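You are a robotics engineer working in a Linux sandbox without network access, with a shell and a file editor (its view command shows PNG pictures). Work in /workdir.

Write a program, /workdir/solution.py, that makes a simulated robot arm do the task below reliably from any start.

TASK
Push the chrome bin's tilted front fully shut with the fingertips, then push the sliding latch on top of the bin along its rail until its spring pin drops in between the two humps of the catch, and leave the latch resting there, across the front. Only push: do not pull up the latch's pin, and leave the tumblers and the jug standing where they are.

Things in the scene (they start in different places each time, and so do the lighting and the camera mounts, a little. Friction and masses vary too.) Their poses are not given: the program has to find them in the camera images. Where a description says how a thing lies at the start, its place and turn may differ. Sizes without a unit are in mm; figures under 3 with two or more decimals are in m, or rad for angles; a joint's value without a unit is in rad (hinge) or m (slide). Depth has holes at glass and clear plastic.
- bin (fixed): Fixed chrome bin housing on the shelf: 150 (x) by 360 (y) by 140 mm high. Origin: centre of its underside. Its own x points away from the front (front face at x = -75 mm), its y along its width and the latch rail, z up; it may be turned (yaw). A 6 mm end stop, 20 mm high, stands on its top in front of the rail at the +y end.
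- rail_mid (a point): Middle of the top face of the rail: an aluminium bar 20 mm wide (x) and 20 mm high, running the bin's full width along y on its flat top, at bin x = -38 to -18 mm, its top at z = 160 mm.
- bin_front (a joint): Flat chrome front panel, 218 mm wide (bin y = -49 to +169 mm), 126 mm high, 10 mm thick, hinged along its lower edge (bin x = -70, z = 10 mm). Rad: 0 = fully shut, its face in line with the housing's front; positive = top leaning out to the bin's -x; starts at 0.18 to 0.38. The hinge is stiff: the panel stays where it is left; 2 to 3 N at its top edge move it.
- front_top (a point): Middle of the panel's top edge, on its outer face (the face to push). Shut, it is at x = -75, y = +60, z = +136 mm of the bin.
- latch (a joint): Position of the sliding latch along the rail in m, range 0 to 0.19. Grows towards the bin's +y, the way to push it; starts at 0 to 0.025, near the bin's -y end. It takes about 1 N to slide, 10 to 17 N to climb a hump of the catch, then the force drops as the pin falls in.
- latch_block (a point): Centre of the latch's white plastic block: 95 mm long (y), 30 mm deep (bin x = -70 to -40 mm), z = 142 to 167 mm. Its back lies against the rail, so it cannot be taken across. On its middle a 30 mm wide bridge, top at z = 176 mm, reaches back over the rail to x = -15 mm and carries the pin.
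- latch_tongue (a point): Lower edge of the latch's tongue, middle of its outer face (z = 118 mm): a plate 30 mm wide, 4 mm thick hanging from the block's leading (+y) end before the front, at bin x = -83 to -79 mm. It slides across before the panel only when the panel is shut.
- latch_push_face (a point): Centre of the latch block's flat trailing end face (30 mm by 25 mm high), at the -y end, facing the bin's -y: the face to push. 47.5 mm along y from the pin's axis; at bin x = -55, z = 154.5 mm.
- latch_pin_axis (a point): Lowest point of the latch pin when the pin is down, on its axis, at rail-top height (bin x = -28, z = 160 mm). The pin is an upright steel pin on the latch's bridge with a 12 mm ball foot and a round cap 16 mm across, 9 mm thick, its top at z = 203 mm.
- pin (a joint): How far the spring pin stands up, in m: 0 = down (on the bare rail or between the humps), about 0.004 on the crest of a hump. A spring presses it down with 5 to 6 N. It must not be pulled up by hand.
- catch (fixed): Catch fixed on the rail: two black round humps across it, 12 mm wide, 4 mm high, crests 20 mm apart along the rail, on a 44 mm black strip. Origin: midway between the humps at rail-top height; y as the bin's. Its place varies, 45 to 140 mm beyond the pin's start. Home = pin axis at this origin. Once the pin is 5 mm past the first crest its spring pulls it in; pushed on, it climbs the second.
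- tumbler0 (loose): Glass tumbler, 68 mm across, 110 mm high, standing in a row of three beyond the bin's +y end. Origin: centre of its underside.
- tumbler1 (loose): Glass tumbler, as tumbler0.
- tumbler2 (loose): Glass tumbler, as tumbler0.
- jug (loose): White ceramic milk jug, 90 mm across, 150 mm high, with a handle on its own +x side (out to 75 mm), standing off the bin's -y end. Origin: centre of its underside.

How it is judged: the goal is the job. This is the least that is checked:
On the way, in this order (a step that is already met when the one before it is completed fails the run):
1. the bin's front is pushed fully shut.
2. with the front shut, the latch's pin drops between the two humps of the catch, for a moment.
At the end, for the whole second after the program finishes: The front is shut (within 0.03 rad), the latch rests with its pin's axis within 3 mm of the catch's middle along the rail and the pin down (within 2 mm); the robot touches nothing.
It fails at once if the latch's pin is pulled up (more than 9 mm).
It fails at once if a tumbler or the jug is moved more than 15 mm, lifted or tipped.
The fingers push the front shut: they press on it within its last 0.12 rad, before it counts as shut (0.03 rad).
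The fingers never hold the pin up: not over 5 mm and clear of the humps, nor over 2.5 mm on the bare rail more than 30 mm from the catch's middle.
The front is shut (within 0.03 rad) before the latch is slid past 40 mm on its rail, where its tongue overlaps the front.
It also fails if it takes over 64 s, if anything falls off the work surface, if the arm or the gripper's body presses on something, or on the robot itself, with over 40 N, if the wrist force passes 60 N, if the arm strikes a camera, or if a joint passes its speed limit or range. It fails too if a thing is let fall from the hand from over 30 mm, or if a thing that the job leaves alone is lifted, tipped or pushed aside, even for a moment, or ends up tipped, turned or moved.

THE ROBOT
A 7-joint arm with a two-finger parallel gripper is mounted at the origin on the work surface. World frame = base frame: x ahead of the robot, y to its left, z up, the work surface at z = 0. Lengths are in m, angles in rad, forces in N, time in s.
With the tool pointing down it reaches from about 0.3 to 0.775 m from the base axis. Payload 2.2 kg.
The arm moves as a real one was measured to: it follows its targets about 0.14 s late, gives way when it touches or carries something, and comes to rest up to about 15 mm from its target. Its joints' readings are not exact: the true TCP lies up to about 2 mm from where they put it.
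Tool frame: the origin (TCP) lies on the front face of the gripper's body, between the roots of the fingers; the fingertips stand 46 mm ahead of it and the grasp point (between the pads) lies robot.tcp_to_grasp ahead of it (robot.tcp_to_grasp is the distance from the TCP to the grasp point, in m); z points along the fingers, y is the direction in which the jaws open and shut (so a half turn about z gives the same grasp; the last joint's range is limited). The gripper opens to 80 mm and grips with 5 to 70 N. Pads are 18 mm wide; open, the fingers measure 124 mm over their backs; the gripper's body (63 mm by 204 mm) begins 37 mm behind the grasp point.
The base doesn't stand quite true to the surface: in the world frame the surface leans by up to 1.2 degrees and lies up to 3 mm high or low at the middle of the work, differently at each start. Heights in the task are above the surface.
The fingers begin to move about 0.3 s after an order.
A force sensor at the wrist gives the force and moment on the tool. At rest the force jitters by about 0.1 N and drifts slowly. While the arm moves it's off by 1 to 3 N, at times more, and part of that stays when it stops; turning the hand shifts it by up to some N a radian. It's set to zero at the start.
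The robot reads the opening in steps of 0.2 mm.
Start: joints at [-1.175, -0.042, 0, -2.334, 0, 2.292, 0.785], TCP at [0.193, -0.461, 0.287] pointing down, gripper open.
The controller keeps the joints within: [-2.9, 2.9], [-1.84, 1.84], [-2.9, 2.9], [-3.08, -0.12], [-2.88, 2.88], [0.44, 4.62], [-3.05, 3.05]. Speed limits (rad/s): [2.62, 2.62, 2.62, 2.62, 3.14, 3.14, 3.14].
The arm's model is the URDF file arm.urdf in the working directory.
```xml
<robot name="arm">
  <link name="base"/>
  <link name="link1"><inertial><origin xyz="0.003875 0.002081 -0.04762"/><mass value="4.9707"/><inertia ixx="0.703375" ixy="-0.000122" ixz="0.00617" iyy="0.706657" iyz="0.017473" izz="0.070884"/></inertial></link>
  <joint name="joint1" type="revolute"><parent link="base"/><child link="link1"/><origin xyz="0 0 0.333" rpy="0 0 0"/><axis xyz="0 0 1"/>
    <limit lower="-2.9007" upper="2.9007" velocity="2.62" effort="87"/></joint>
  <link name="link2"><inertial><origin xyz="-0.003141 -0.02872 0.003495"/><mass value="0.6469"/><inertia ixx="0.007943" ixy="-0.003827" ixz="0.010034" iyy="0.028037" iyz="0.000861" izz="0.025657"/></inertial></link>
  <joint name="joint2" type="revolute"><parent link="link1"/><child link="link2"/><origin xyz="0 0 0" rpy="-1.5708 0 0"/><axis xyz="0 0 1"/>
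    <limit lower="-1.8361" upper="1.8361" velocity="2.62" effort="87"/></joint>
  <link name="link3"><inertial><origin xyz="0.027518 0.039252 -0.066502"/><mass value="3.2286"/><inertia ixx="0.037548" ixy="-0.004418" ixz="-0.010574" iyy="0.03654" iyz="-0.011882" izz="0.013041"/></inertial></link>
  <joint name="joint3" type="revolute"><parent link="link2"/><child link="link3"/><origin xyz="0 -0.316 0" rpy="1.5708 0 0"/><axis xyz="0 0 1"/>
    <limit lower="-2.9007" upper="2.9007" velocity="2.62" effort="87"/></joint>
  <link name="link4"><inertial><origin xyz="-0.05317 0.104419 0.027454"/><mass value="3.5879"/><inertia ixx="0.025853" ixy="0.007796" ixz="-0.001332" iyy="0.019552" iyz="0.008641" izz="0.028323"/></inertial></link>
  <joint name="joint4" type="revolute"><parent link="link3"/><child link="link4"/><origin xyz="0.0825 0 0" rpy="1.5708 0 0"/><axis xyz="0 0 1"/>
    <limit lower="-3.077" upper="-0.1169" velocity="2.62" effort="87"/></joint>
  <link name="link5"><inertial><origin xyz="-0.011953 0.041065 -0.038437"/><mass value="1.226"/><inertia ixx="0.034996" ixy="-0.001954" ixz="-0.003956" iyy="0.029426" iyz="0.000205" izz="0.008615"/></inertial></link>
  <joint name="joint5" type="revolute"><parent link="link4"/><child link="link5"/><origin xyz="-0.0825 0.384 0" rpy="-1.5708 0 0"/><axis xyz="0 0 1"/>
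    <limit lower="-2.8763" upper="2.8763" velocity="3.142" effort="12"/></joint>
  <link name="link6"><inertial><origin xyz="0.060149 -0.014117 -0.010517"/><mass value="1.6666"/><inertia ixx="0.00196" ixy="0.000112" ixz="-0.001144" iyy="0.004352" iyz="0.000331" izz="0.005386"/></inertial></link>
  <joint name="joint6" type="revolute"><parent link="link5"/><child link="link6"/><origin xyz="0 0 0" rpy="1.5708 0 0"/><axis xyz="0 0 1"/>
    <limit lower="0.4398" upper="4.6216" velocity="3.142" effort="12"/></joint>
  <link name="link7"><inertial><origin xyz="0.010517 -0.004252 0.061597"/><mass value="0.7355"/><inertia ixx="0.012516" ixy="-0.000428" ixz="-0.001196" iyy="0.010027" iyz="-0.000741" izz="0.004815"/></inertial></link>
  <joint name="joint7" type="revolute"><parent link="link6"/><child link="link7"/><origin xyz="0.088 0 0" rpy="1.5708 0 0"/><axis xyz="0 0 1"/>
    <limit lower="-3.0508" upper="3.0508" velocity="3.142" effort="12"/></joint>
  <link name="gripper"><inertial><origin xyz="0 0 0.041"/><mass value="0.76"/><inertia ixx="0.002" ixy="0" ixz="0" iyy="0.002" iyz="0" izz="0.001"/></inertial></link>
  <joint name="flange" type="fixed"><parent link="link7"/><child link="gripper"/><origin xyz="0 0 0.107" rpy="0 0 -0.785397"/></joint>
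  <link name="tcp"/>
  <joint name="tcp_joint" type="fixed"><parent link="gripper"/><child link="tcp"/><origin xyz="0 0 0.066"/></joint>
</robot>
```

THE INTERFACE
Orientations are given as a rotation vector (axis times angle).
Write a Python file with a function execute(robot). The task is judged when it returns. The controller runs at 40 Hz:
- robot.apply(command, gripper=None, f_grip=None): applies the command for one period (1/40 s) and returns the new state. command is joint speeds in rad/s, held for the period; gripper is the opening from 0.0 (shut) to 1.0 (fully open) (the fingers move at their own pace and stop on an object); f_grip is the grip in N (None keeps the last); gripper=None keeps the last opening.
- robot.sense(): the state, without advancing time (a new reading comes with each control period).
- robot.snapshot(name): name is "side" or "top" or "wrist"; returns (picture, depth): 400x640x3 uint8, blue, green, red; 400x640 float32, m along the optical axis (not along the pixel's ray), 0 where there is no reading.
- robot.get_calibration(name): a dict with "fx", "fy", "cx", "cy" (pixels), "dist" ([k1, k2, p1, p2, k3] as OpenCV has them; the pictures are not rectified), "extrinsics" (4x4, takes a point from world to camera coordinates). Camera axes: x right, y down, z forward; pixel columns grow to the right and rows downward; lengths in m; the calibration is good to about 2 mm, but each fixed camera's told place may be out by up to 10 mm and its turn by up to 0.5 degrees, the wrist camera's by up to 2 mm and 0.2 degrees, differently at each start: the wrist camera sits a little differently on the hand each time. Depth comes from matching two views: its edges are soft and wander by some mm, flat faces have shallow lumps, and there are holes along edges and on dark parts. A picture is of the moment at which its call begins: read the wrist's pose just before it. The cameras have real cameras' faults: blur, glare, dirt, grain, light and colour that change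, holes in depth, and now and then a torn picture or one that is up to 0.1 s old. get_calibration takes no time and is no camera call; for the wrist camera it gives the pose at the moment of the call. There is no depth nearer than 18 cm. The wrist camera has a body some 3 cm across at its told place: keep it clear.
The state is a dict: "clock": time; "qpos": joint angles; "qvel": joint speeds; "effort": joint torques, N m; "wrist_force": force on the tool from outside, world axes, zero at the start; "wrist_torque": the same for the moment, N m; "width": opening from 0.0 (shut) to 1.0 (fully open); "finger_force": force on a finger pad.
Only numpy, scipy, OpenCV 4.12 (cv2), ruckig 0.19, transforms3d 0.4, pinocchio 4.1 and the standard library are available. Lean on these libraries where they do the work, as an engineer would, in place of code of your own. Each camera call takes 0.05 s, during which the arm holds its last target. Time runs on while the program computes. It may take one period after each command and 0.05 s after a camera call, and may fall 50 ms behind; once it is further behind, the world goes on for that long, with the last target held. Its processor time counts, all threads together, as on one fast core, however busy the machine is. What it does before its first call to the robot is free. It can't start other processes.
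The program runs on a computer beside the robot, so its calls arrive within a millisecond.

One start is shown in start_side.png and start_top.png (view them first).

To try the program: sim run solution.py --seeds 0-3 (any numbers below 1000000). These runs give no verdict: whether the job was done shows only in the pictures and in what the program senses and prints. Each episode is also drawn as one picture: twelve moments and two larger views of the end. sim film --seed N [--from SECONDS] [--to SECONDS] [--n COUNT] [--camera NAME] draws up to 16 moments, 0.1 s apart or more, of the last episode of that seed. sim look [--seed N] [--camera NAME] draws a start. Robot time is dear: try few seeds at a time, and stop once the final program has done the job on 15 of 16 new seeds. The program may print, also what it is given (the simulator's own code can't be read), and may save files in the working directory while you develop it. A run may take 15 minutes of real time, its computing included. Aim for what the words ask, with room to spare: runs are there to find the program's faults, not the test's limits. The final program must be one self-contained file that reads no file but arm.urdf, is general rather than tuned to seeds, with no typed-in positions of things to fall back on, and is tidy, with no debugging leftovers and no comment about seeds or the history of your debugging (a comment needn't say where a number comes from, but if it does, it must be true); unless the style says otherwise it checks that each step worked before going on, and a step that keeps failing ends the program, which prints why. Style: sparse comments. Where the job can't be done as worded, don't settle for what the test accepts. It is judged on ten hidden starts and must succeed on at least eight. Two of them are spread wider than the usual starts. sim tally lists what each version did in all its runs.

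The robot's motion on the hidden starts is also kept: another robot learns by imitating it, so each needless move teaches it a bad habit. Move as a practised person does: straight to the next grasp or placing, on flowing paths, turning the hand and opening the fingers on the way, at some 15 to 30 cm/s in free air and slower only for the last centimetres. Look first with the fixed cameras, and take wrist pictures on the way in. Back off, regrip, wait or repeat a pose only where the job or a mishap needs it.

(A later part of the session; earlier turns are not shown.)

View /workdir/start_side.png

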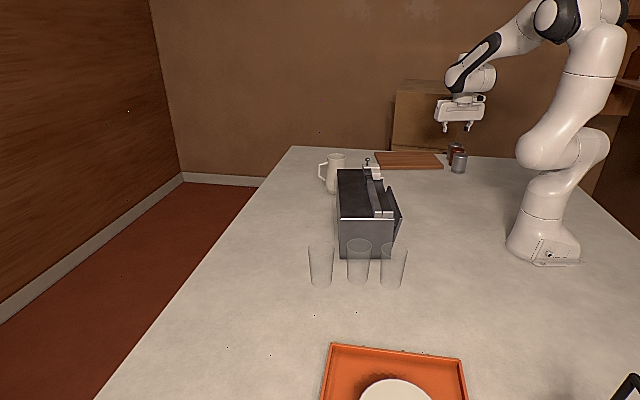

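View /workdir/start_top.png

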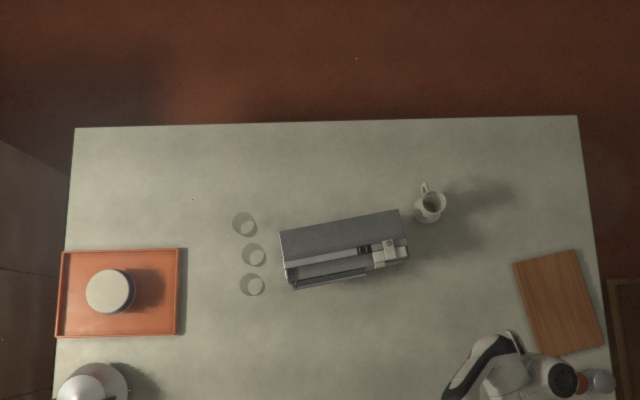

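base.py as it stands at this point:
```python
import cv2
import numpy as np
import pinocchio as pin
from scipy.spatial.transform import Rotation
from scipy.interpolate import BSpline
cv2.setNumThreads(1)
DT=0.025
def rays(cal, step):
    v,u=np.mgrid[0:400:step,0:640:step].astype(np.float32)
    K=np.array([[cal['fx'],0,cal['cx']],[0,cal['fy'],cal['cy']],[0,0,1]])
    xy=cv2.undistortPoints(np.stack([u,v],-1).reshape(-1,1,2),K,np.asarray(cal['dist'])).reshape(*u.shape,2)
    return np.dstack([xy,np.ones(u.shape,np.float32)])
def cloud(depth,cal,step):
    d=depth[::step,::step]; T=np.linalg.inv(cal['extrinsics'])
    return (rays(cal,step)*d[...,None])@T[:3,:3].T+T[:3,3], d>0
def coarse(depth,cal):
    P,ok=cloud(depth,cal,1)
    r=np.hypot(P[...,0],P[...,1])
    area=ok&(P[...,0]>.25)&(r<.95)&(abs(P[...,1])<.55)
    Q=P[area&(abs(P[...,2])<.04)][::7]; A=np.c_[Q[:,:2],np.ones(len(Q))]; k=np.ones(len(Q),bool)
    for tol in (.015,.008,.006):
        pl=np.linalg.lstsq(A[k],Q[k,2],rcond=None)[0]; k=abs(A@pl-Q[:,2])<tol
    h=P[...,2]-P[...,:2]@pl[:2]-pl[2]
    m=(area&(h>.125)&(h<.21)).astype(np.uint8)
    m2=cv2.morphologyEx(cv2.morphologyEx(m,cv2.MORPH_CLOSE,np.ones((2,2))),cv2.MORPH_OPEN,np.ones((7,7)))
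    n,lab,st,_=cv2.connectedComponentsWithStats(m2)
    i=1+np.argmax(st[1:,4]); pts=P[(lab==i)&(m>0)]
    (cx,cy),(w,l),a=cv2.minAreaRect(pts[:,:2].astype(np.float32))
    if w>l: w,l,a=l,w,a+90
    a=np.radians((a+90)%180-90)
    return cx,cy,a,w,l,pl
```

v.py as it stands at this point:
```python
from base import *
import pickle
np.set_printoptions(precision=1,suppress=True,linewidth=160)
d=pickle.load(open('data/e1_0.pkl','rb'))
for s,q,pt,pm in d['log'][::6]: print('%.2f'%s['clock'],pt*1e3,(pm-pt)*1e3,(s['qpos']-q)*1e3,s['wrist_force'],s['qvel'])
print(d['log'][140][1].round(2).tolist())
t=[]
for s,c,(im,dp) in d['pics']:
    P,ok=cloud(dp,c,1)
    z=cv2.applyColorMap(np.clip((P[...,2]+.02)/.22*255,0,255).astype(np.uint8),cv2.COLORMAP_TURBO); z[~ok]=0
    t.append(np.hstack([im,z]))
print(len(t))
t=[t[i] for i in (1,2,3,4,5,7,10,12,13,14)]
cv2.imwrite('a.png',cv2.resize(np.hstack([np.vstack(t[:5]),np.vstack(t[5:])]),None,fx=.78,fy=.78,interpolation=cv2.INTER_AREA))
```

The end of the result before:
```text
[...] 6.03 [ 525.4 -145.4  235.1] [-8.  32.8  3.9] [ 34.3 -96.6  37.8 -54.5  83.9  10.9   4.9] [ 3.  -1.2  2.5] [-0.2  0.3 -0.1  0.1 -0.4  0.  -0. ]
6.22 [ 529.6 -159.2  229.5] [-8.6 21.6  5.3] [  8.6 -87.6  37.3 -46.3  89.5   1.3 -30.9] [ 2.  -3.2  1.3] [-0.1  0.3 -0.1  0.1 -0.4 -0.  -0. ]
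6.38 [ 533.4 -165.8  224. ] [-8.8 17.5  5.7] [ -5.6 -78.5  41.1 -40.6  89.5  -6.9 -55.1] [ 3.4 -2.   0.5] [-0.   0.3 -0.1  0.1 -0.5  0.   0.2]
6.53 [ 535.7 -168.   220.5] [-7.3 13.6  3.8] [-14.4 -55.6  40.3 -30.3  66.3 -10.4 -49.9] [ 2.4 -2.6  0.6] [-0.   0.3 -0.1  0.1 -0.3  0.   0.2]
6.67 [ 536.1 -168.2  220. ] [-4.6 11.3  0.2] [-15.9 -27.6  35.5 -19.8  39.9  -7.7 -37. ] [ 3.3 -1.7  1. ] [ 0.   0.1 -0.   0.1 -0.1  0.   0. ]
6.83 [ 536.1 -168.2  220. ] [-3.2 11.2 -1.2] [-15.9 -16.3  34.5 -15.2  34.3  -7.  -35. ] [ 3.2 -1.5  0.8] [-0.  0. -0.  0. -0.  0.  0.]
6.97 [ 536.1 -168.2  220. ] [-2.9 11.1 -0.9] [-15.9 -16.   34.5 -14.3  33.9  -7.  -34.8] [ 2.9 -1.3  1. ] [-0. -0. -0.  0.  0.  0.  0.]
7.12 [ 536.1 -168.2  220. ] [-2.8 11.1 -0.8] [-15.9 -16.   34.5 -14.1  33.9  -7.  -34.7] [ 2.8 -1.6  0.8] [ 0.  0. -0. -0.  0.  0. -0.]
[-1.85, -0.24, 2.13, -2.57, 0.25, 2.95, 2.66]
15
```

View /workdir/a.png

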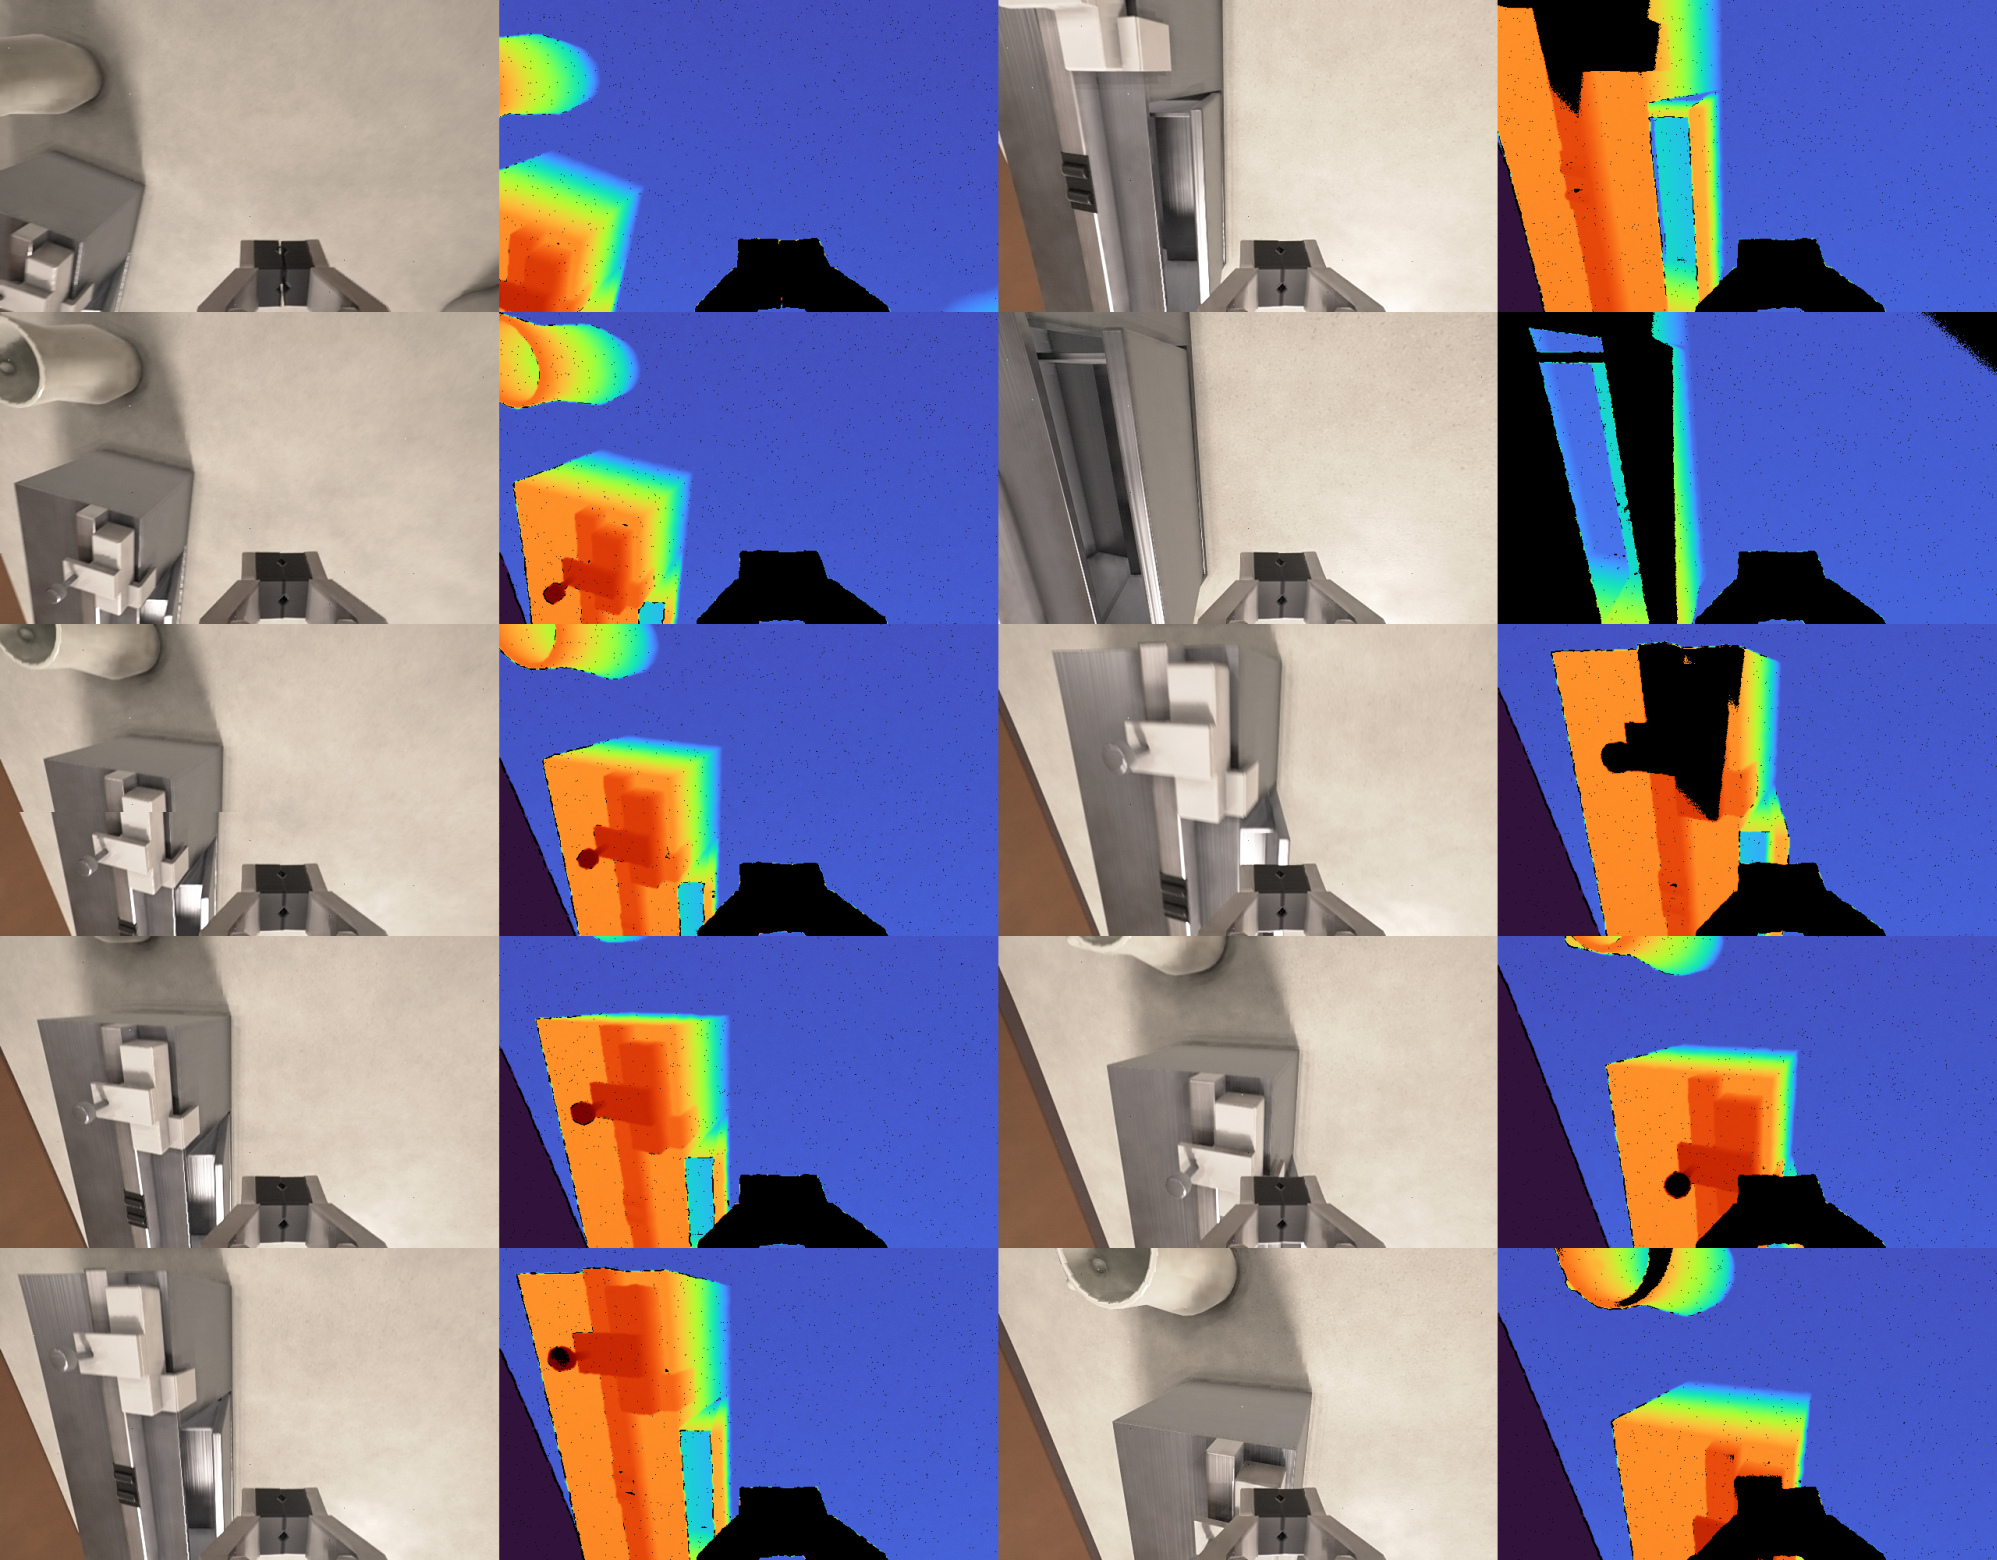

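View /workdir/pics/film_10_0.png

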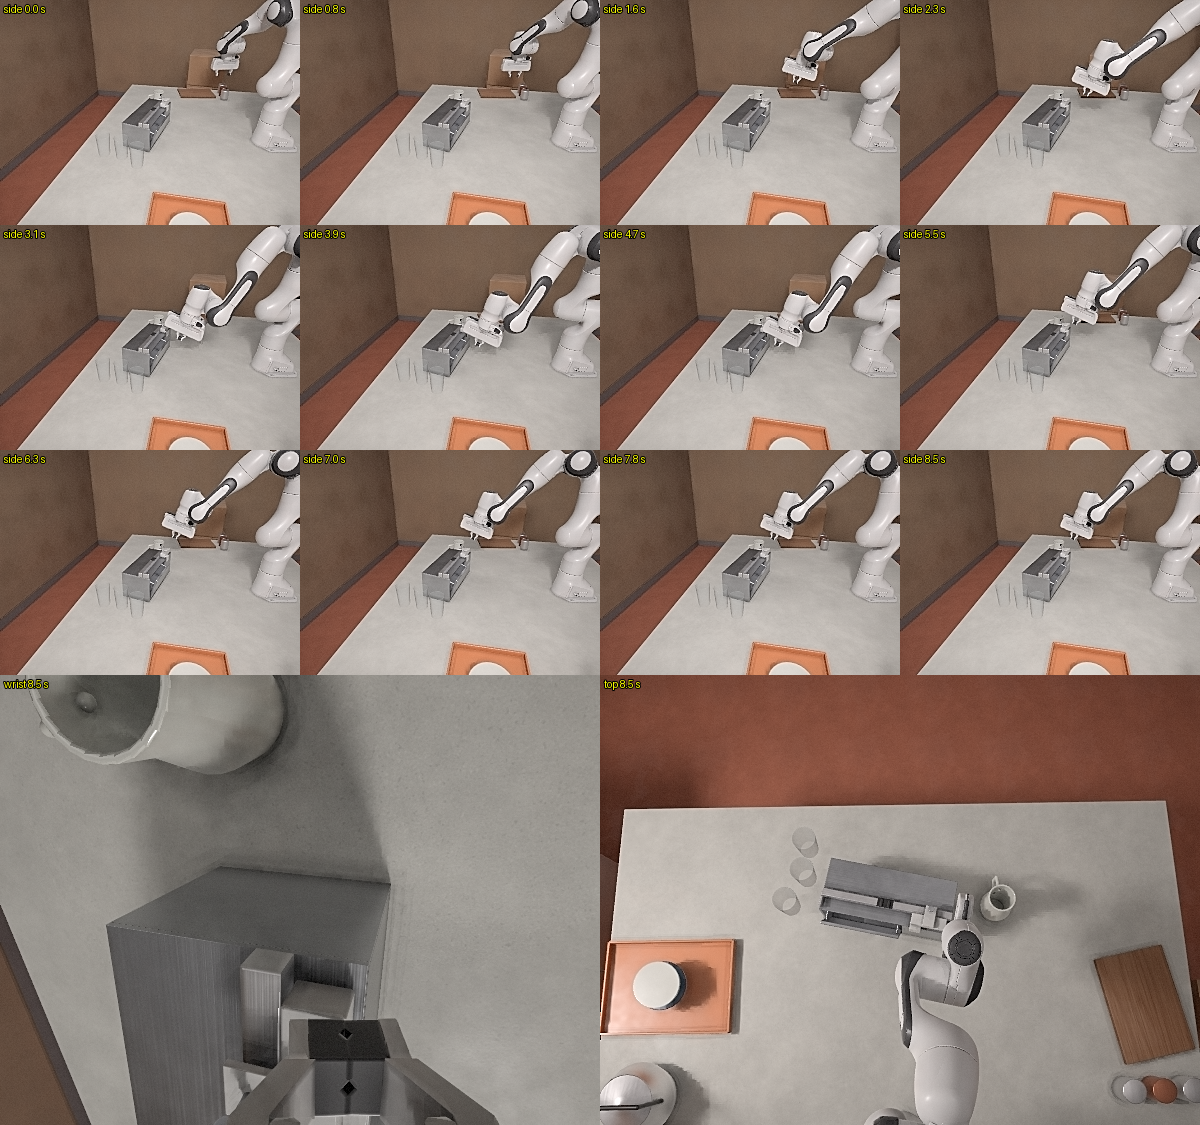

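```bash
cd /workdir; cat > idn.py <<'E'
from base import *
import pickle
from scipy.optimize import least_squares
np.set_printoptions(precision=3,suppress=True,linewidth=160)
model=pin.buildModelFromUrdf('arm.urdf'); data=model.createData(); FID=model.getFrameId('tcp')
rows=[]
for f in ('e1_0','e1_2'):
    L=pickle.load(open(f'data/{f}.pkl','rb'))['log']
    t=np.array([l[0]['clock'] for l in L]);q=np.array([l[0]['qpos'] for l in L]);qd=np.array([l[0]['qvel'] for l in L]);qt=np.array([l[1] for l in L]);ef=np.array([l[0]['effort'] for l in L])
    qdd=np.gradient(qd,t,axis=0)
    for i in range(4,len(L)-2):
        if t[i+1]-t[i-4]>.13: continue
        J=pin.computeFrameJacobian(model,data,q[i],FID,pin.LOCAL_WORLD_ALIGNED).copy()
        g=pin.computeGeneralizedGravity(model,data,q[i]).copy()
        dyn=pin.rnea(model,data,q[i],qd[i],qdd[i])-g
        rows.append((J,qt[i-3:i+1][::-1],q[i],qd[i],ef[i]-g,dyn,qdd[i]))
for r in rows[::25]: print(r[4],r[5],r[3])
for dl in (0,.5,1,1.5,2,2.5):
  for mode in (0,1):
    A=[];b=[]
    for J,qt,q,qd,ef,dyn,qdd in rows:
        k=int(dl);e=qt[k]*(1-(dl-k))+qt[k+1]*(dl-k)-q
        cols=[np.diag(e),np.diag(-qd),(J[:3].T@J[:3]@e)[:,None],(J[3:].T@J[3:]@e)[:,None],-(J[:3].T@J[:3]@qd)[:,None],-(J[3:].T@J[3:]@qd)[:,None]]
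        if mode: cols+=[-np.diag(np.tanh(qd/.02)),-np.diag(qdd)]
        A.append(np.hstack(cols)); b.append(dyn if mode else ef)
    A=np.vstack(A);b=np.hstack(b);x=np.linalg.lstsq(A,b,rcond=None)[0]
    print(dl,mode,np.std(A@x-b),np.std(b),x.round(2))
E
python3 idn.py
```

```text
[ 0.589 -0.08   0.617 -0.096  0.042 -0.098 -0.023] [ 0.442  0.06   0.444 -0.064 -0.013 -0.009 -0.004] [ 0.001 -0.     0.006 -0.001  0.     0.003 -0.001]
[ 0.733 -3.415  0.403 -0.42   1.119  0.251  0.445] [ 0.413 -0.777  0.377 -0.217  0.003 -0.045  0.008] [ 0.302 -0.423  0.353 -0.337  0.382 -0.     0.792]
[-2.009  1.361  0.832  1.073 -1.138  0.627  0.504] [-0.356  0.508  0.161 -0.476 -0.057 -0.074  0.   ] [-0.579  0.336  0.757  0.083 -0.602  0.301  0.688]
[-0.835 -0.571  0.291  1.361  1.135  0.634 -0.356] [-0.063  0.262 -0.098  0.102  0.006  0.022  0.   ] [-0.001 -0.03   0.008  0.008  0.009  0.002  0.   ]
[ 0.107 -0.018 -2.227  1.577  0.13   0.307 -0.282] [-0.829  0.284 -0.942  0.297  0.104  0.073  0.001] [ 0.003  0.003 -0.041  0.022 -0.001  0.     0.   ]
[-1.727 -0.686 -2.282  1.702  1.113 -0.307 -0.356] [-1.884  0.359 -1.587  0.234  0.11   0.062 -0.004] [ 0.287  0.001 -0.695  0.061  0.392 -0.184 -0.785]
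[-0.207  0.362 -0.55   1.429 -1.022  0.561  0.34 ] [ 0.487 -0.35   0.487 -0.128 -0.022 -0.008  0.003] [-0.     0.322 -0.106  0.135 -0.447 -0.001  0.212]
[ 0.42   0.293 -0.621  1.417 -1.073  0.618  0.378] [-0.01   0.06  -0.017 -0.071  0.001 -0.014  0.   ] [ 0.002 -0.002 -0.001  0.001 -0.002  0.001 -0.001]
[ 0.854 -3.902  0.591 -0.284  1.151 -0.089  0.389] [ 0.688 -1.165  0.654 -0.091  0.001 -0.025  0.006] [ 0.29  -0.31   0.33  -0.257  0.268  0.003  0.684]
[-2.27   1.638  0.116  1.042 -1.171  0.619  0.444] [-0.675  0.786 -0.3   -0.326 -0.02  -0.033 -0.001] [-0.239  0.259  0.565  0.082 -0.444  0.245  0.684]
[ 0.342  0.224 -0.675  1.294 -1.043 -0.306  0.022] [-0.169 -0.382 -0.02   0.103  0.012  0.013  0.002] [ 0.042  0.026 -0.033  0.023 -0.036 -0.015 -0.   ]
[ 0.505  0.432 -0.696  1.164 -1.073 -0.395  0.067] [ 0.029 -0.028  0.03   0.005 -0.002  0.003 -0.   ] [ 0.001  0.001 -0.     0.002 -0.001 -0.001  0.002]
[-2.814 -2.457  1.128  0.676  1.056 -0.401 -0.388] [-0.813 -0.408 -0.307 -0.016  0.005 -0.014 -0.003] [-1.442 -0.343  1.198  0.001  1.193 -0.062 -1.294]
[ 0.789  0.947 -0.454  1.331 -0.994 -0.398 -0.259] [ 0.428 -0.209  0.376 -0.138 -0.022 -0.005 -0.001] [ 0.357  0.199 -0.437  0.129 -0.198 -0.01  -0.001]
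[ 0.349  0.827 -0.774  1.442 -1.105 -0.457  0.054] [-0.078  0.069 -0.098 -0.079  0.003 -0.018  0.001] [ 0.     0.    -0.001  0.003  0.    -0.001 -0.001]
0 0 0.47450882455502263 1.1536225164874976 [ 30.25  36.05  25.91  30.89   5.37  21.47  -0.22   3.95   6.01   3.49   7.34  -0.56   1.98  -0.53 191.6    0.37  21.66  -0.08]
0 1 0.2702380110054162 0.43892063850849694 [  9.99  -1.18 -11.73  -1.11   0.15   2.05  -0.09   1.46  -0.09  -1.56  -0.74   0.06   0.17   0.01  86.76   0.14   8.42  -0.06  -0.01  -0.04  -0.11   0.2
   0.01   0.03  -0.01   0.05  -0.73  -0.22  -0.16  -0.01  -0.02  -0.  ]
0.5 0 0.4859177250260174 1.1536225164874976 [ 38.25  37.86  26.16  33.03   5.43  21.6   -0.29   4.81   6.12   3.18   7.59  -0.62   1.7   -0.54 189.5    0.46  18.24  -0.06]
0.5 1 0.2739204631039367 0.43892063850849694 [ 13.05  -1.08 -12.45  -1.02   0.28   1.83  -0.15   1.8   -0.04  -1.52  -0.65   0.07   0.12   0.01  83.44   0.22   6.65  -0.05  -0.01  -0.04  -0.1    0.19
   0.02   0.03  -0.01   0.05  -0.74  -0.21  -0.17  -0.01  -0.02  -0.  ]
1 0 0.5037395906433118 1.1536225164874976 [ 48.81  39.27  24.2   34.89   5.63  21.59  -0.42   5.83   6.08   2.56   7.71  -0.66   1.4   -0.56 188.04   0.65  14.97  -0.01]
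1 1 0.277836386587261 0.43892063850849694 [ 15.64  -0.96 -12.75  -0.84   0.4    1.55  -0.2    2.01   0.01  -1.42  -0.53   0.08   0.08   0.    77.75   0.3    4.7   -0.04  -0.01  -0.04  -0.1    0.18
   0.02   0.03  -0.01   0.04  -0.75  -0.18  -0.18  -0.01  -0.02   0.  ]
1.5 0 0.5249276738008828 1.1536225164874976 [ 60.62  40.01  19.54  36.07   5.99  21.49  -0.61   6.73   5.83   1.62   7.61  -0.69   1.08  -0.58 191.42   0.93  12.44   0.05]
1.5 1 0.280924695904021 0.43892063850849694 [ 17.35  -0.8  -12.71  -0.52   0.48   1.31  -0.24   2.05   0.05  -1.26  -0.4    0.09   0.05   0.    71.13   0.35   2.82  -0.04  -0.02  -0.04  -0.1    0.16
   0.02   0.02  -0.01   0.02  -0.76  -0.16  -0.19  -0.01  -0.02   0.  ]
2 0 0.5549711621367872 1.1536225164874976 [ 71.56  39.89  10.72  36.24   6.47  21.28  -0.87   7.2    5.35   0.33   7.27  -0.73   0.76  -0.61 202.62   1.31  10.82   0.13]
2 1 0.28399897395791796 0.43892063850849694 [ 18.34  -0.61 -12.33  -0.08   0.53   1.05  -0.26   1.98   0.1   -1.06  -0.25   0.09   0.03   0.01  62.36   0.39   0.95  -0.06  -0.03  -0.05  -0.1    0.14
   0.02   0.02  -0.01  -0.02  -0.77  -0.14  -0.19  -0.01  -0.02   0.  ]
2.5 0 0.5919718729337144 1.1536225164874976 [ 72.72  39.16   0.05  35.69   6.78  21.07  -1.04   6.35   4.69  -0.92   6.75  -0.8    0.45  -0.62 219.49   1.56   9.79   0.2 ]
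2.5 1 0.2854012656724449 0.43892063850849694 [ 19.28  -0.42 -12.07   0.48   0.57   0.89  -0.28   1.86   0.14  -0.87  -0.11   0.09   0.02   0.02  54.48   0.41  -0.62  -0.07  -0.04  -0.05  -0.1    0.13
   0.02   0.01  -0.01  -0.05  -0.77  -0.11  -0.2   -0.01  -0.02   0.  ]
```

```bash
cd /workdir; cat > solution.py <<'E'
"""Push the bin's tilted front shut, then push the latch along its rail into the catch."""
from dataclasses import dataclass, replace

import cv2
import numpy as np
import pinocchio as pin
from scipy.ndimage import convolve1d, uniform_filter1d
from scipy.spatial.transform import Rotation

cv2.setNumThreads(1)
DT = 0.025


def box(x, y, z):
    bounds = np.array([x, y, z]) / 1000
    return bounds.mean(axis=1), (bounds[:, 1] - bounds[:, 0]) / 2


# Shapes in the bin's frame, in mm; the latch's y counts from its pin, the panel from its hinge.
FIXED_BOXES = [box((-75, 75), (-180, 180), (-50, 140)), box((-38, -18), (-180, 180), (130, 160)),
               box((-2000, 2000), (-2000, 2000), (-200, 0))]
LATCH_BOXES = [box((-70, -40), (-47.5, 47.5), (142, 167)), box((-70, -15), (-15, 15), (164, 176))]
HINGE = np.array([-0.070, 0.0, 0.010])
FRONT_X = -0.075
PANEL_Y = (-0.049, 0.169)
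PANEL_HEIGHT = 0.126
LATCH_HALF = 0.0475
RAIL_X, RAIL_Z = -0.028, 0.160
STRIP_LENGTH = 0.044


class Failure(Exception):
    pass


@dataclass
class Scene:
    """The bin's pose in the world, the panel's angle, and the bin y of the pin and of the catch."""
    origin: np.ndarray
    rotation: np.ndarray
    panel: float = np.nan
    latch: float = np.nan
    catch: float = np.nan

    def to_world(self, points):
        return points @ self.rotation.T + self.origin

    def to_bin(self, points):
        return (points - self.origin) @ self.rotation

    @property
    def yaw(self):
        return np.arctan2(self.rotation[1, 0], self.rotation[0, 0])


class View:
    """One picture with its depth as world points."""

    def __init__(self, calibration, picture, depth, stride):
        self.grey = cv2.cvtColor(picture, cv2.COLOR_BGR2GRAY).astype(np.float32)
        self.extrinsics = np.asarray(calibration["extrinsics"])
        self.dist = np.asarray(calibration["dist"])
        self.matrix = np.array([[calibration["fx"], 0, calibration["cx"]],
                                [0, calibration["fy"], calibration["cy"]], [0, 0, 1]])
        rows, cols = np.mgrid[:depth.shape[0]:stride, :depth.shape[1]:stride]
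        pixels = np.dstack([cols, rows]).astype(np.float32).reshape(-1, 1, 2)
        rays = cv2.undistortPoints(pixels, self.matrix, self.dist).reshape(*rows.shape, 2)
        depth = depth[::stride, ::stride, None]
        local = np.dstack([rays * depth, depth])
        self.grid = (local - self.extrinsics[:3, 3]) @ self.extrinsics[:3, :3]
        self.valid = depth[..., 0] > 0
        self.points = self.grid[self.valid]

    def brightness(self, points):
        """Grey level at a grid of world points, NaN outside the picture."""
        local = points.reshape(-1, 3) @ self.extrinsics[:3, :3].T + self.extrinsics[:3, 3]
        pixels = cv2.projectPoints(local, np.zeros(3), np.zeros(3), self.matrix, self.dist)[0]
        pixels = pixels.reshape(*points.shape[:2], 2).astype(np.float32)
        return cv2.remap(self.grey, pixels, None, cv2.INTER_LINEAR, borderValue=np.nan)


def thin(points, count):
    return points[np.linspace(0, len(points) - 1, min(count, len(points))).astype(int)]


def surface_distance(points, boxes):
    """Signed distance from each point to the union of the boxes, and the outward normal there."""
    centres, halves = (np.array(part) for part in zip(*boxes))
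    offset = points[:, None] - centres
    excess = np.abs(offset) - halves
    outside = np.maximum(excess, 0)
    distance = np.sqrt(np.einsum("ijk,ijk->ij", outside, outside))
    distance += np.minimum(np.maximum(np.maximum(excess[..., 0], excess[..., 1]), excess[..., 2]), 0)
    nearest = np.arange(len(points)), distance.argmin(axis=1)
    normal = outside[nearest] + 1e-9 * np.eye(3)[excess[nearest].argmax(axis=1)]
    normal *= np.sign(offset[nearest]) / np.linalg.norm(normal, axis=1, keepdims=True)
    return distance[nearest], normal


def latch_boxes(y):
    return [(centre + [0, y, 0], half) for centre, half in LATCH_BOXES]


def find_bin(view):
    """Rough pose from above: the raised rectangle of the bin's size, its front towards the robot."""
    x, y, z = np.moveaxis(view.grid, 2, 0)
    area = view.valid & (x > 0.25) & (np.hypot(x, y) < 1.0)
    table = thin(view.grid[area & (np.abs(z) < 0.04)], 3000)
    if len(table) < 500:
        return None
    design = np.c_[table[:, :2], np.ones(len(table))]
    near = np.ones(len(table), bool)
    for tolerance in (0.015, 0.008, 0.006):
        plane = np.linalg.lstsq(design[near], table[near, 2], rcond=None)[0]
        near = np.abs(design @ plane - table[:, 2]) < tolerance
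    height = z - plane[0] * x - plane[1] * y - plane[2]
    raised = (area & (height > 0.125) & (height < 0.21)).astype(np.uint8)
    solid = cv2.morphologyEx(raised, cv2.MORPH_CLOSE, np.ones((2, 2)), anchor=(0, 0))
    solid = cv2.morphologyEx(solid, cv2.MORPH_OPEN, np.ones((5, 5)))
    count, labels = cv2.connectedComponents(solid)
    found = []
    for label in range(1, count):
        outline = view.grid[(labels == label) & (raised > 0), :2].astype(np.float32)
        if len(outline) < 200:
            continue
        centre, (depth, width), angle = cv2.minAreaRect(outline)
        if depth > width:
            depth, width, angle = width, depth, angle + 90
        found.append((abs(depth - 0.150) + abs(width - 0.360), centre, np.radians((angle + 90) % 180 - 90)))
    if not found or min(found)[0] > 0.07:
        return None
    _, centre, yaw = min(found)
    lean = Rotation.from_rotvec([plane[1], -plane[0], 0])
    return Scene(np.r_[centre, plane @ np.r_[centre, 1]], (lean * Rotation.from_euler("z", yaw)).as_matrix())


def fit_pose(view, scene):
    """Robust point-to-plane fit of the housing, rail, latch and table. None if it does not match."""
    local = scene.to_bin(view.points)
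    x, y, z = local.T
    in_opening = (x < -0.055) & (y > PANEL_Y[0] - 0.02) & (z < 0.16)
    on_bin = view.points[(np.abs(x) < 0.11) & (np.abs(y) < 0.21) & (z > 0.015) & (z < 0.185) & ~in_opening]
    on_table = view.points[(np.abs(x + 0.1) < 0.25) & (np.abs(y) < 0.35) & (np.abs(z) < 0.012)]
    if len(on_bin) < 300:
        return None
    points = np.vstack([thin(on_bin, 900), thin(on_table, 250)])
    boxes = FIXED_BOXES + latch_boxes(scene.latch)
    for scale in (0.02, 0.015, 0.01, 0.007, 0.005, 0.003, 0.002, 0.002, 0.002):
        local = scene.to_bin(points)
        distance, normal = surface_distance(local, boxes)
        jacobian = np.c_[normal, np.cross(local, normal)]
        weighted = jacobian.T / (1 + (distance / scale) ** 2) ** 2
        step = np.linalg.solve(weighted @ jacobian + np.diag([1, 1, 1, 0.01, 0.01, 0.01]), weighted @ distance)
        scene = replace(scene, origin=scene.to_world(step[:3]), rotation=scene.rotation @ pin.exp3(step[3:]))
    return scene if np.mean(np.abs(distance) < 0.004) > 0.7 else None


def find_latch(view, scene):
    """Bin y of the pin: where the block and bridge best explain the heights in front of the rail."""
    x, y, z = scene.to_bin(view.points).T
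    lane = (x > -0.066) & (x < -0.044) & (np.abs(y) < 0.185) & (z > 0.13) & (z < 0.185)
    if np.sum(z[lane] > 0.158) < 20:
        return np.nan
    y, z = thin(np.c_[y[lane], z[lane]], 600).T
    places = np.arange(-0.145, 0.09, 0.001)
    offset = np.abs(y - places[:, None])
    distance = np.broadcast_to(z - 0.140, offset.shape)
    for half, top in ((LATCH_HALF, 0.167), (0.015, 0.176)):
        distance = np.minimum(distance, np.maximum(offset - half, z - top))
    return places[np.argmin(np.log1p((distance / 0.003) ** 2).sum(axis=1))]


def find_panel(view, scene):
    """The panel's angle, from the points furthest out about its hinge."""
    x, y, z = (scene.to_bin(view.points) - HINGE).T
    radius = np.hypot(x, z)
    on_panel = (y > PANEL_Y[0] + 0.01) & (y < PANEL_Y[1] - 0.01) & (radius > 0.06) & (radius < 0.135)
    angle = np.arctan2(-x, z)[on_panel] - 0.005 / radius[on_panel]
    angle = angle[(angle > -0.08) & (angle < 0.7)]
    return np.percentile(angle, 90) if len(angle) > 15 else np.nan


def find_catch(view, scene):
    """Bin y of the middle of the black strip: a dark stretch with bright rail on both sides."""
    along = np.arange(scene.latch + 0.015, scene.latch + 0.2, 0.001)
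    x, y = np.meshgrid(RAIL_X + np.linspace(-0.005, 0.005, 5), along)
    grey = view.brightness(scene.to_world(np.dstack([x, y, np.full_like(x, RAIL_Z)])))
    profile = np.log(grey.mean(axis=1) + 5)
    half, edge = round(STRIP_LENGTH * 500), 6
    windows = np.lib.stride_tricks.sliding_window_view(profile, 2 * (half + edge) + 1)
    before, after = windows[:, :edge].mean(axis=1), windows[:, -edge:].mean(axis=1)
    strip = windows[:, edge:-edge]
    body = np.minimum(before, after) - strip.mean(axis=1)
    ends = (before + after - strip[:, :edge].mean(axis=1) - strip[:, -edge:].mean(axis=1)) / 2
    contrast = np.nan_to_num(body + ends) / 2
    return along[half + edge + contrast.argmax()] if contrast.max() > 0.1 else np.nan
E
cat > v.py <<'E'
from solution import *
import pickle,time
np.set_printoptions(precision=1,suppress=True,linewidth=160)
def show(sc): return '%s rpy %s panel %.3f latch %.1f catch %.1f'%(sc.origin*1e3,Rotation.from_matrix(sc.rotation).as_euler('xyz')*1e3,sc.panel,sc.latch*1e3,sc.catch*1e3)
tiles=[]
for s in range(8):
    d=pickle.load(open(f'data/s{s}.pkl','rb'));t=time.time()
    v=View(d['top'][1],*d['top'][0],2); sc=find_bin(v); sc.latch=find_latch(v,sc); sc.panel=find_panel(v,sc); sc.catch=find_catch(v,sc)
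    t=time.time()-t
    L=sc.to_bin(v.points); j=L[(L[:,1]<-.195)&(L[:,1]>-.42)&(abs(L[:,0])<.2)&(L[:,2]>.135)&(L[:,2]<.17)]
    print(s,show(sc),round(t,3),'jug',j.min(0)*1e3,j.max(0)*1e3)
    if s in(0,2):
        for st,c,(im,dp) in pickle.load(open(f'data/e1_{s}.pkl','rb'))['pics']:
            t=time.time();v=View(c,im,dp,4); t1=time.time()-t; f=fit_pose(v,sc)
            if f is None: print('   none');continue
            f.latch=find_latch(v,f); f.panel=find_panel(v,f); f.catch=find_catch(v,replace(f,latch=sc.latch))
            print('   ',sc.to_bin(np.linalg.inv(c['extrinsics'])[:3,3])*1e3,show(f),round(t1,3),round(time.time()-t,3))
            if abs(st['clock']-2.1)<.15:
                v=View(c,im,dp,1);L=f.to_bin(v.points)
                for a,b,m in ((1,0,L[:,2]>.1),(1,2,(L[:,0]>-.066)&(L[:,0]<-.044)),(0,2,L[:,1]<-.06)):
                    I=np.zeros((500,650,3),np.uint8);p=L[m]
                    for g in range(-200,200,10): cv2.line(I,(int((g+200)*2.5),0),(int((g+200)*2.5),500),(50,50,50) if g%50 else (100,100,100)); cv2.line(I,(0,(g+200)*5//2),(650,(g+200)*5//2),(50,50,50) if g%50 else (100,100,100))
                    u=((p[:,a]+.2)*2500).astype(int);w=(((.25 if b==2 else .05)-p[:,b])*2500).astype(int);k=(u>=0)&(u<650)&(w>=0)&(w<500)
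                    I[w[k],u[k]]=cv2.applyColorMap(np.clip((p[k,2]-.12)*3000,0,255).astype(np.uint8)[:,None],cv2.COLORMAP_TURBO)[:,0]//2+100; tiles.append(I)
cv2.imwrite('a.png',np.vstack([np.hstack(tiles[i:i+3]) for i in range(0,len(tiles),3)][:3]))
E
OMP_NUM_THREADS=1 OPENBLAS_NUM_THREADS=1 python3 v.py
```

View /workdir/a.png

```text
0 [656.8  27.    2.6] rpy [  12.1    8.5 -230.7] panel 0.294 latch -126.0 catch -1.0 0.019 jug [  32.6 -344.5  135.2] [  86.9 -278.6  143.7]
    [-220.  -495.6  346.6] [649.7  21.5   3.5] rpy [  11.     1.2 -211.4] panel nan latch nan catch nan 0.003 0.01
    [-210.3 -424.4  355.7] [649.7  21.3   2.7] rpy [   9.3    2.  -214.3] panel nan latch -120.0 catch nan 0.002 0.009
    [-207.2 -353.9  357. ] [649.5  21.3   2.7] rpy [  10.1    2.1 -213.9] panel 0.308 latch -120.0 catch nan 0.002 0.008
    [-205.8 -280.7  354. ] [649.3  21.3   2.6] rpy [  10.2    2.2 -212.9] panel 0.295 latch -120.0 catch -59.0 0.002 0.008
    [-203.6 -216.   347.1] [649.2  21.5   2.5] rpy [   9.5    2.2 -212.9] panel 0.302 latch -120.0 catch 4.0 0.002 0.009
    [-205.7 -161.5  337.6] [649.6  23.8   2.4] rpy [   9.9    2.2 -213.7] panel 0.302 latch -123.0 catch 2.0 0.003 0.011
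    [-205.8 -115.1  320.8] [650.1  27.    2.4] rpy [  10.5    2.6 -213. ] panel 0.301 latch -125.0 catch -1.0 0.003 0.01
    [-202.8  -84.6  297.7] [644.2   0.7   2.1] rpy [  10.4    2.5 -212.5] panel 0.300 latch nan catch 26.0 0.002 0.008
    [-201.2  -63.   270.3] [644.3   0.8   2.1] rpy [  10.7    2.6 -213.4] panel 0.304 latch nan catch 26.0 0.002 0.008
   none
   none
    [-164.1  -86.9  287.8] [644.4   1.1   2.2] rpy [  11.4    2.5 -212.4] panel 0.275 latch nan catch 26.0 0.002 0.008
    [-141.  -165.6  314.3] [649.4  23.4   2.7] rpy [  11.     2.3 -212.1] panel 0.259 latch -117.0 catch 3.0 0.002 0.009
    [-121.2 -240.   330.4] [649.9  22.    2.8] rpy [  10.8    1.6 -214.9] panel nan latch -121.0 catch nan 0.002 0.009
    [ -92.9 -279.1  309.6] [650.1  22.    3.2] rpy [  10.6    0.5 -213. ] panel nan latch nan catch nan 0.002 0.008
1 [595.  110.4  -2.5] rpy [ 11.6  21.6 183.8] panel 0.387 latch -115.0 catch -32.0 0.014 jug [  55.9 -333.1  135.5] [ 122.6 -272.6  149.7]
2 [676.1  40.9   6.4] rpy [  15.7   -0.5 -189.7] panel 0.214 latch -111.0 catch -15.0 0.015 jug [  34.9 -326.3  135.3] [ 102.7 -269.1  144.5]
    [-242.6 -498.4  346.7] [666.3  34.1  -3.5] rpy [  11.4    0.9 -179.9] panel nan latch nan catch nan 0.003 0.009
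    [-225.8 -426.7  355.3] [666.   34.   -3.1] rpy [  12.4    1.1 -179.5] panel nan latch -106.0 catch nan 0.003 0.01
    [-216.6 -356.2  356.4] [666.   33.8  -2.8] rpy [  13.2    1.4 -181.2] panel 0.251 latch -106.0 catch nan 0.002 0.009
    [-210.1 -283.1  353.1] [665.6  33.8  -2.7] rpy [  13.     1.8 -181. ] panel 0.242 latch -107.0 catch -14.0 0.002 0.008
    [-205.5 -218.   346.6] [665.8  33.7  -2.6] rpy [  13.4    1.3 -183.7] panel 0.245 latch -107.0 catch -9.0 0.002 0.008
    [-206.4 -162.3  336.7] [666.   35.8  -2.5] rpy [  13.6    1.  -184. ] panel 0.245 latch -109.0 catch -11.0 0.002 0.009
    [-204.3 -116.7  319.5] [666.2  38.3  -2.5] rpy [  13.8    1.2 -183.6] panel 0.246 latch -110.0 catch -13.0 0.002 0.009
    [-201.2  -86.1  296.1] [666.5  40.6  -2.4] rpy [  14.5    1.5 -182.8] panel 0.247 latch nan catch -15.0 0.002 0.007
    [-199.8  -65.9  276. ] [661.6  13.6  -2.4] rpy [  15.8    1.2 -184.5] panel 0.249 latch nan catch 13.0 0.002 0.007
    [-179.   -55.2  260.8] [661.8  13.7  -1.7] rpy [  14.5    0.1 -183.3] panel 0.249 latch nan catch 13.0 0.002 0.007
   none
    [-134.5  -80.5  281.3] [666.   37.   -1.3] rpy [  14.9    0.  -182.4] panel 0.219 latch nan catch -11.0 0.002 0.007
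    [-115.2 -167.3  316.6] [666.3  37.2  -1.3] rpy [  14.8   -0.2 -182.7] panel 0.160 latch -107.0 catch -11.0 0.002 0.009
    [ -91.2 -248.4  331.8] [666.1  34.9  -1.1] rpy [  14.7    0.1 -181.7] panel nan latch -107.0 catch nan 0.002 0.009
    [ -68.7 -280.   313.8] [667.7  34.6  -0.7] rpy [  14.1   -1.  -183.6] panel nan latch -107.0 catch nan 0.002 0.008
3 [616.7  30.2   1.7] rpy [  1.  -14.3  18.3] panel 0.342 latch -121.0 catch -35.0 0.015 jug [  51.5 -311.6  135.8] [  86.3 -286.6  145.5]
4 [590.4 -34.   -6.6] rpy [  -6.7   18.1 -232.4] panel 0.294 latch -124.0 catch -41.0 0.013 jug [  68.9 -306.3  135. ] [ 124.  -241.5  144.2]
5 [707.  -37.2  -4.4] rpy [  17.5    7.4 -131.9] panel 0.330 latch -116.0 catch -36.0 0.013 jug [  52.6 -330.   135.5] [ 115.1 -270.   145.6]
6 [551.5 -19.5   6.1] rpy [ -3.6  17.4 -58.8] panel 0.318 latch -126.0 catch -23.0 0.014 jug [  63.7 -345.7  135. ] [ 117.2 -280.3  150.7]
7 [632.1  99.9   1.4] rpy [  17.2   -9.5 -119.3] panel 0.137 latch -122.0 catch -4.0 0.013 jug [  33.1 -339.7  135.6] [  96.2 -270.1  146.2]
```

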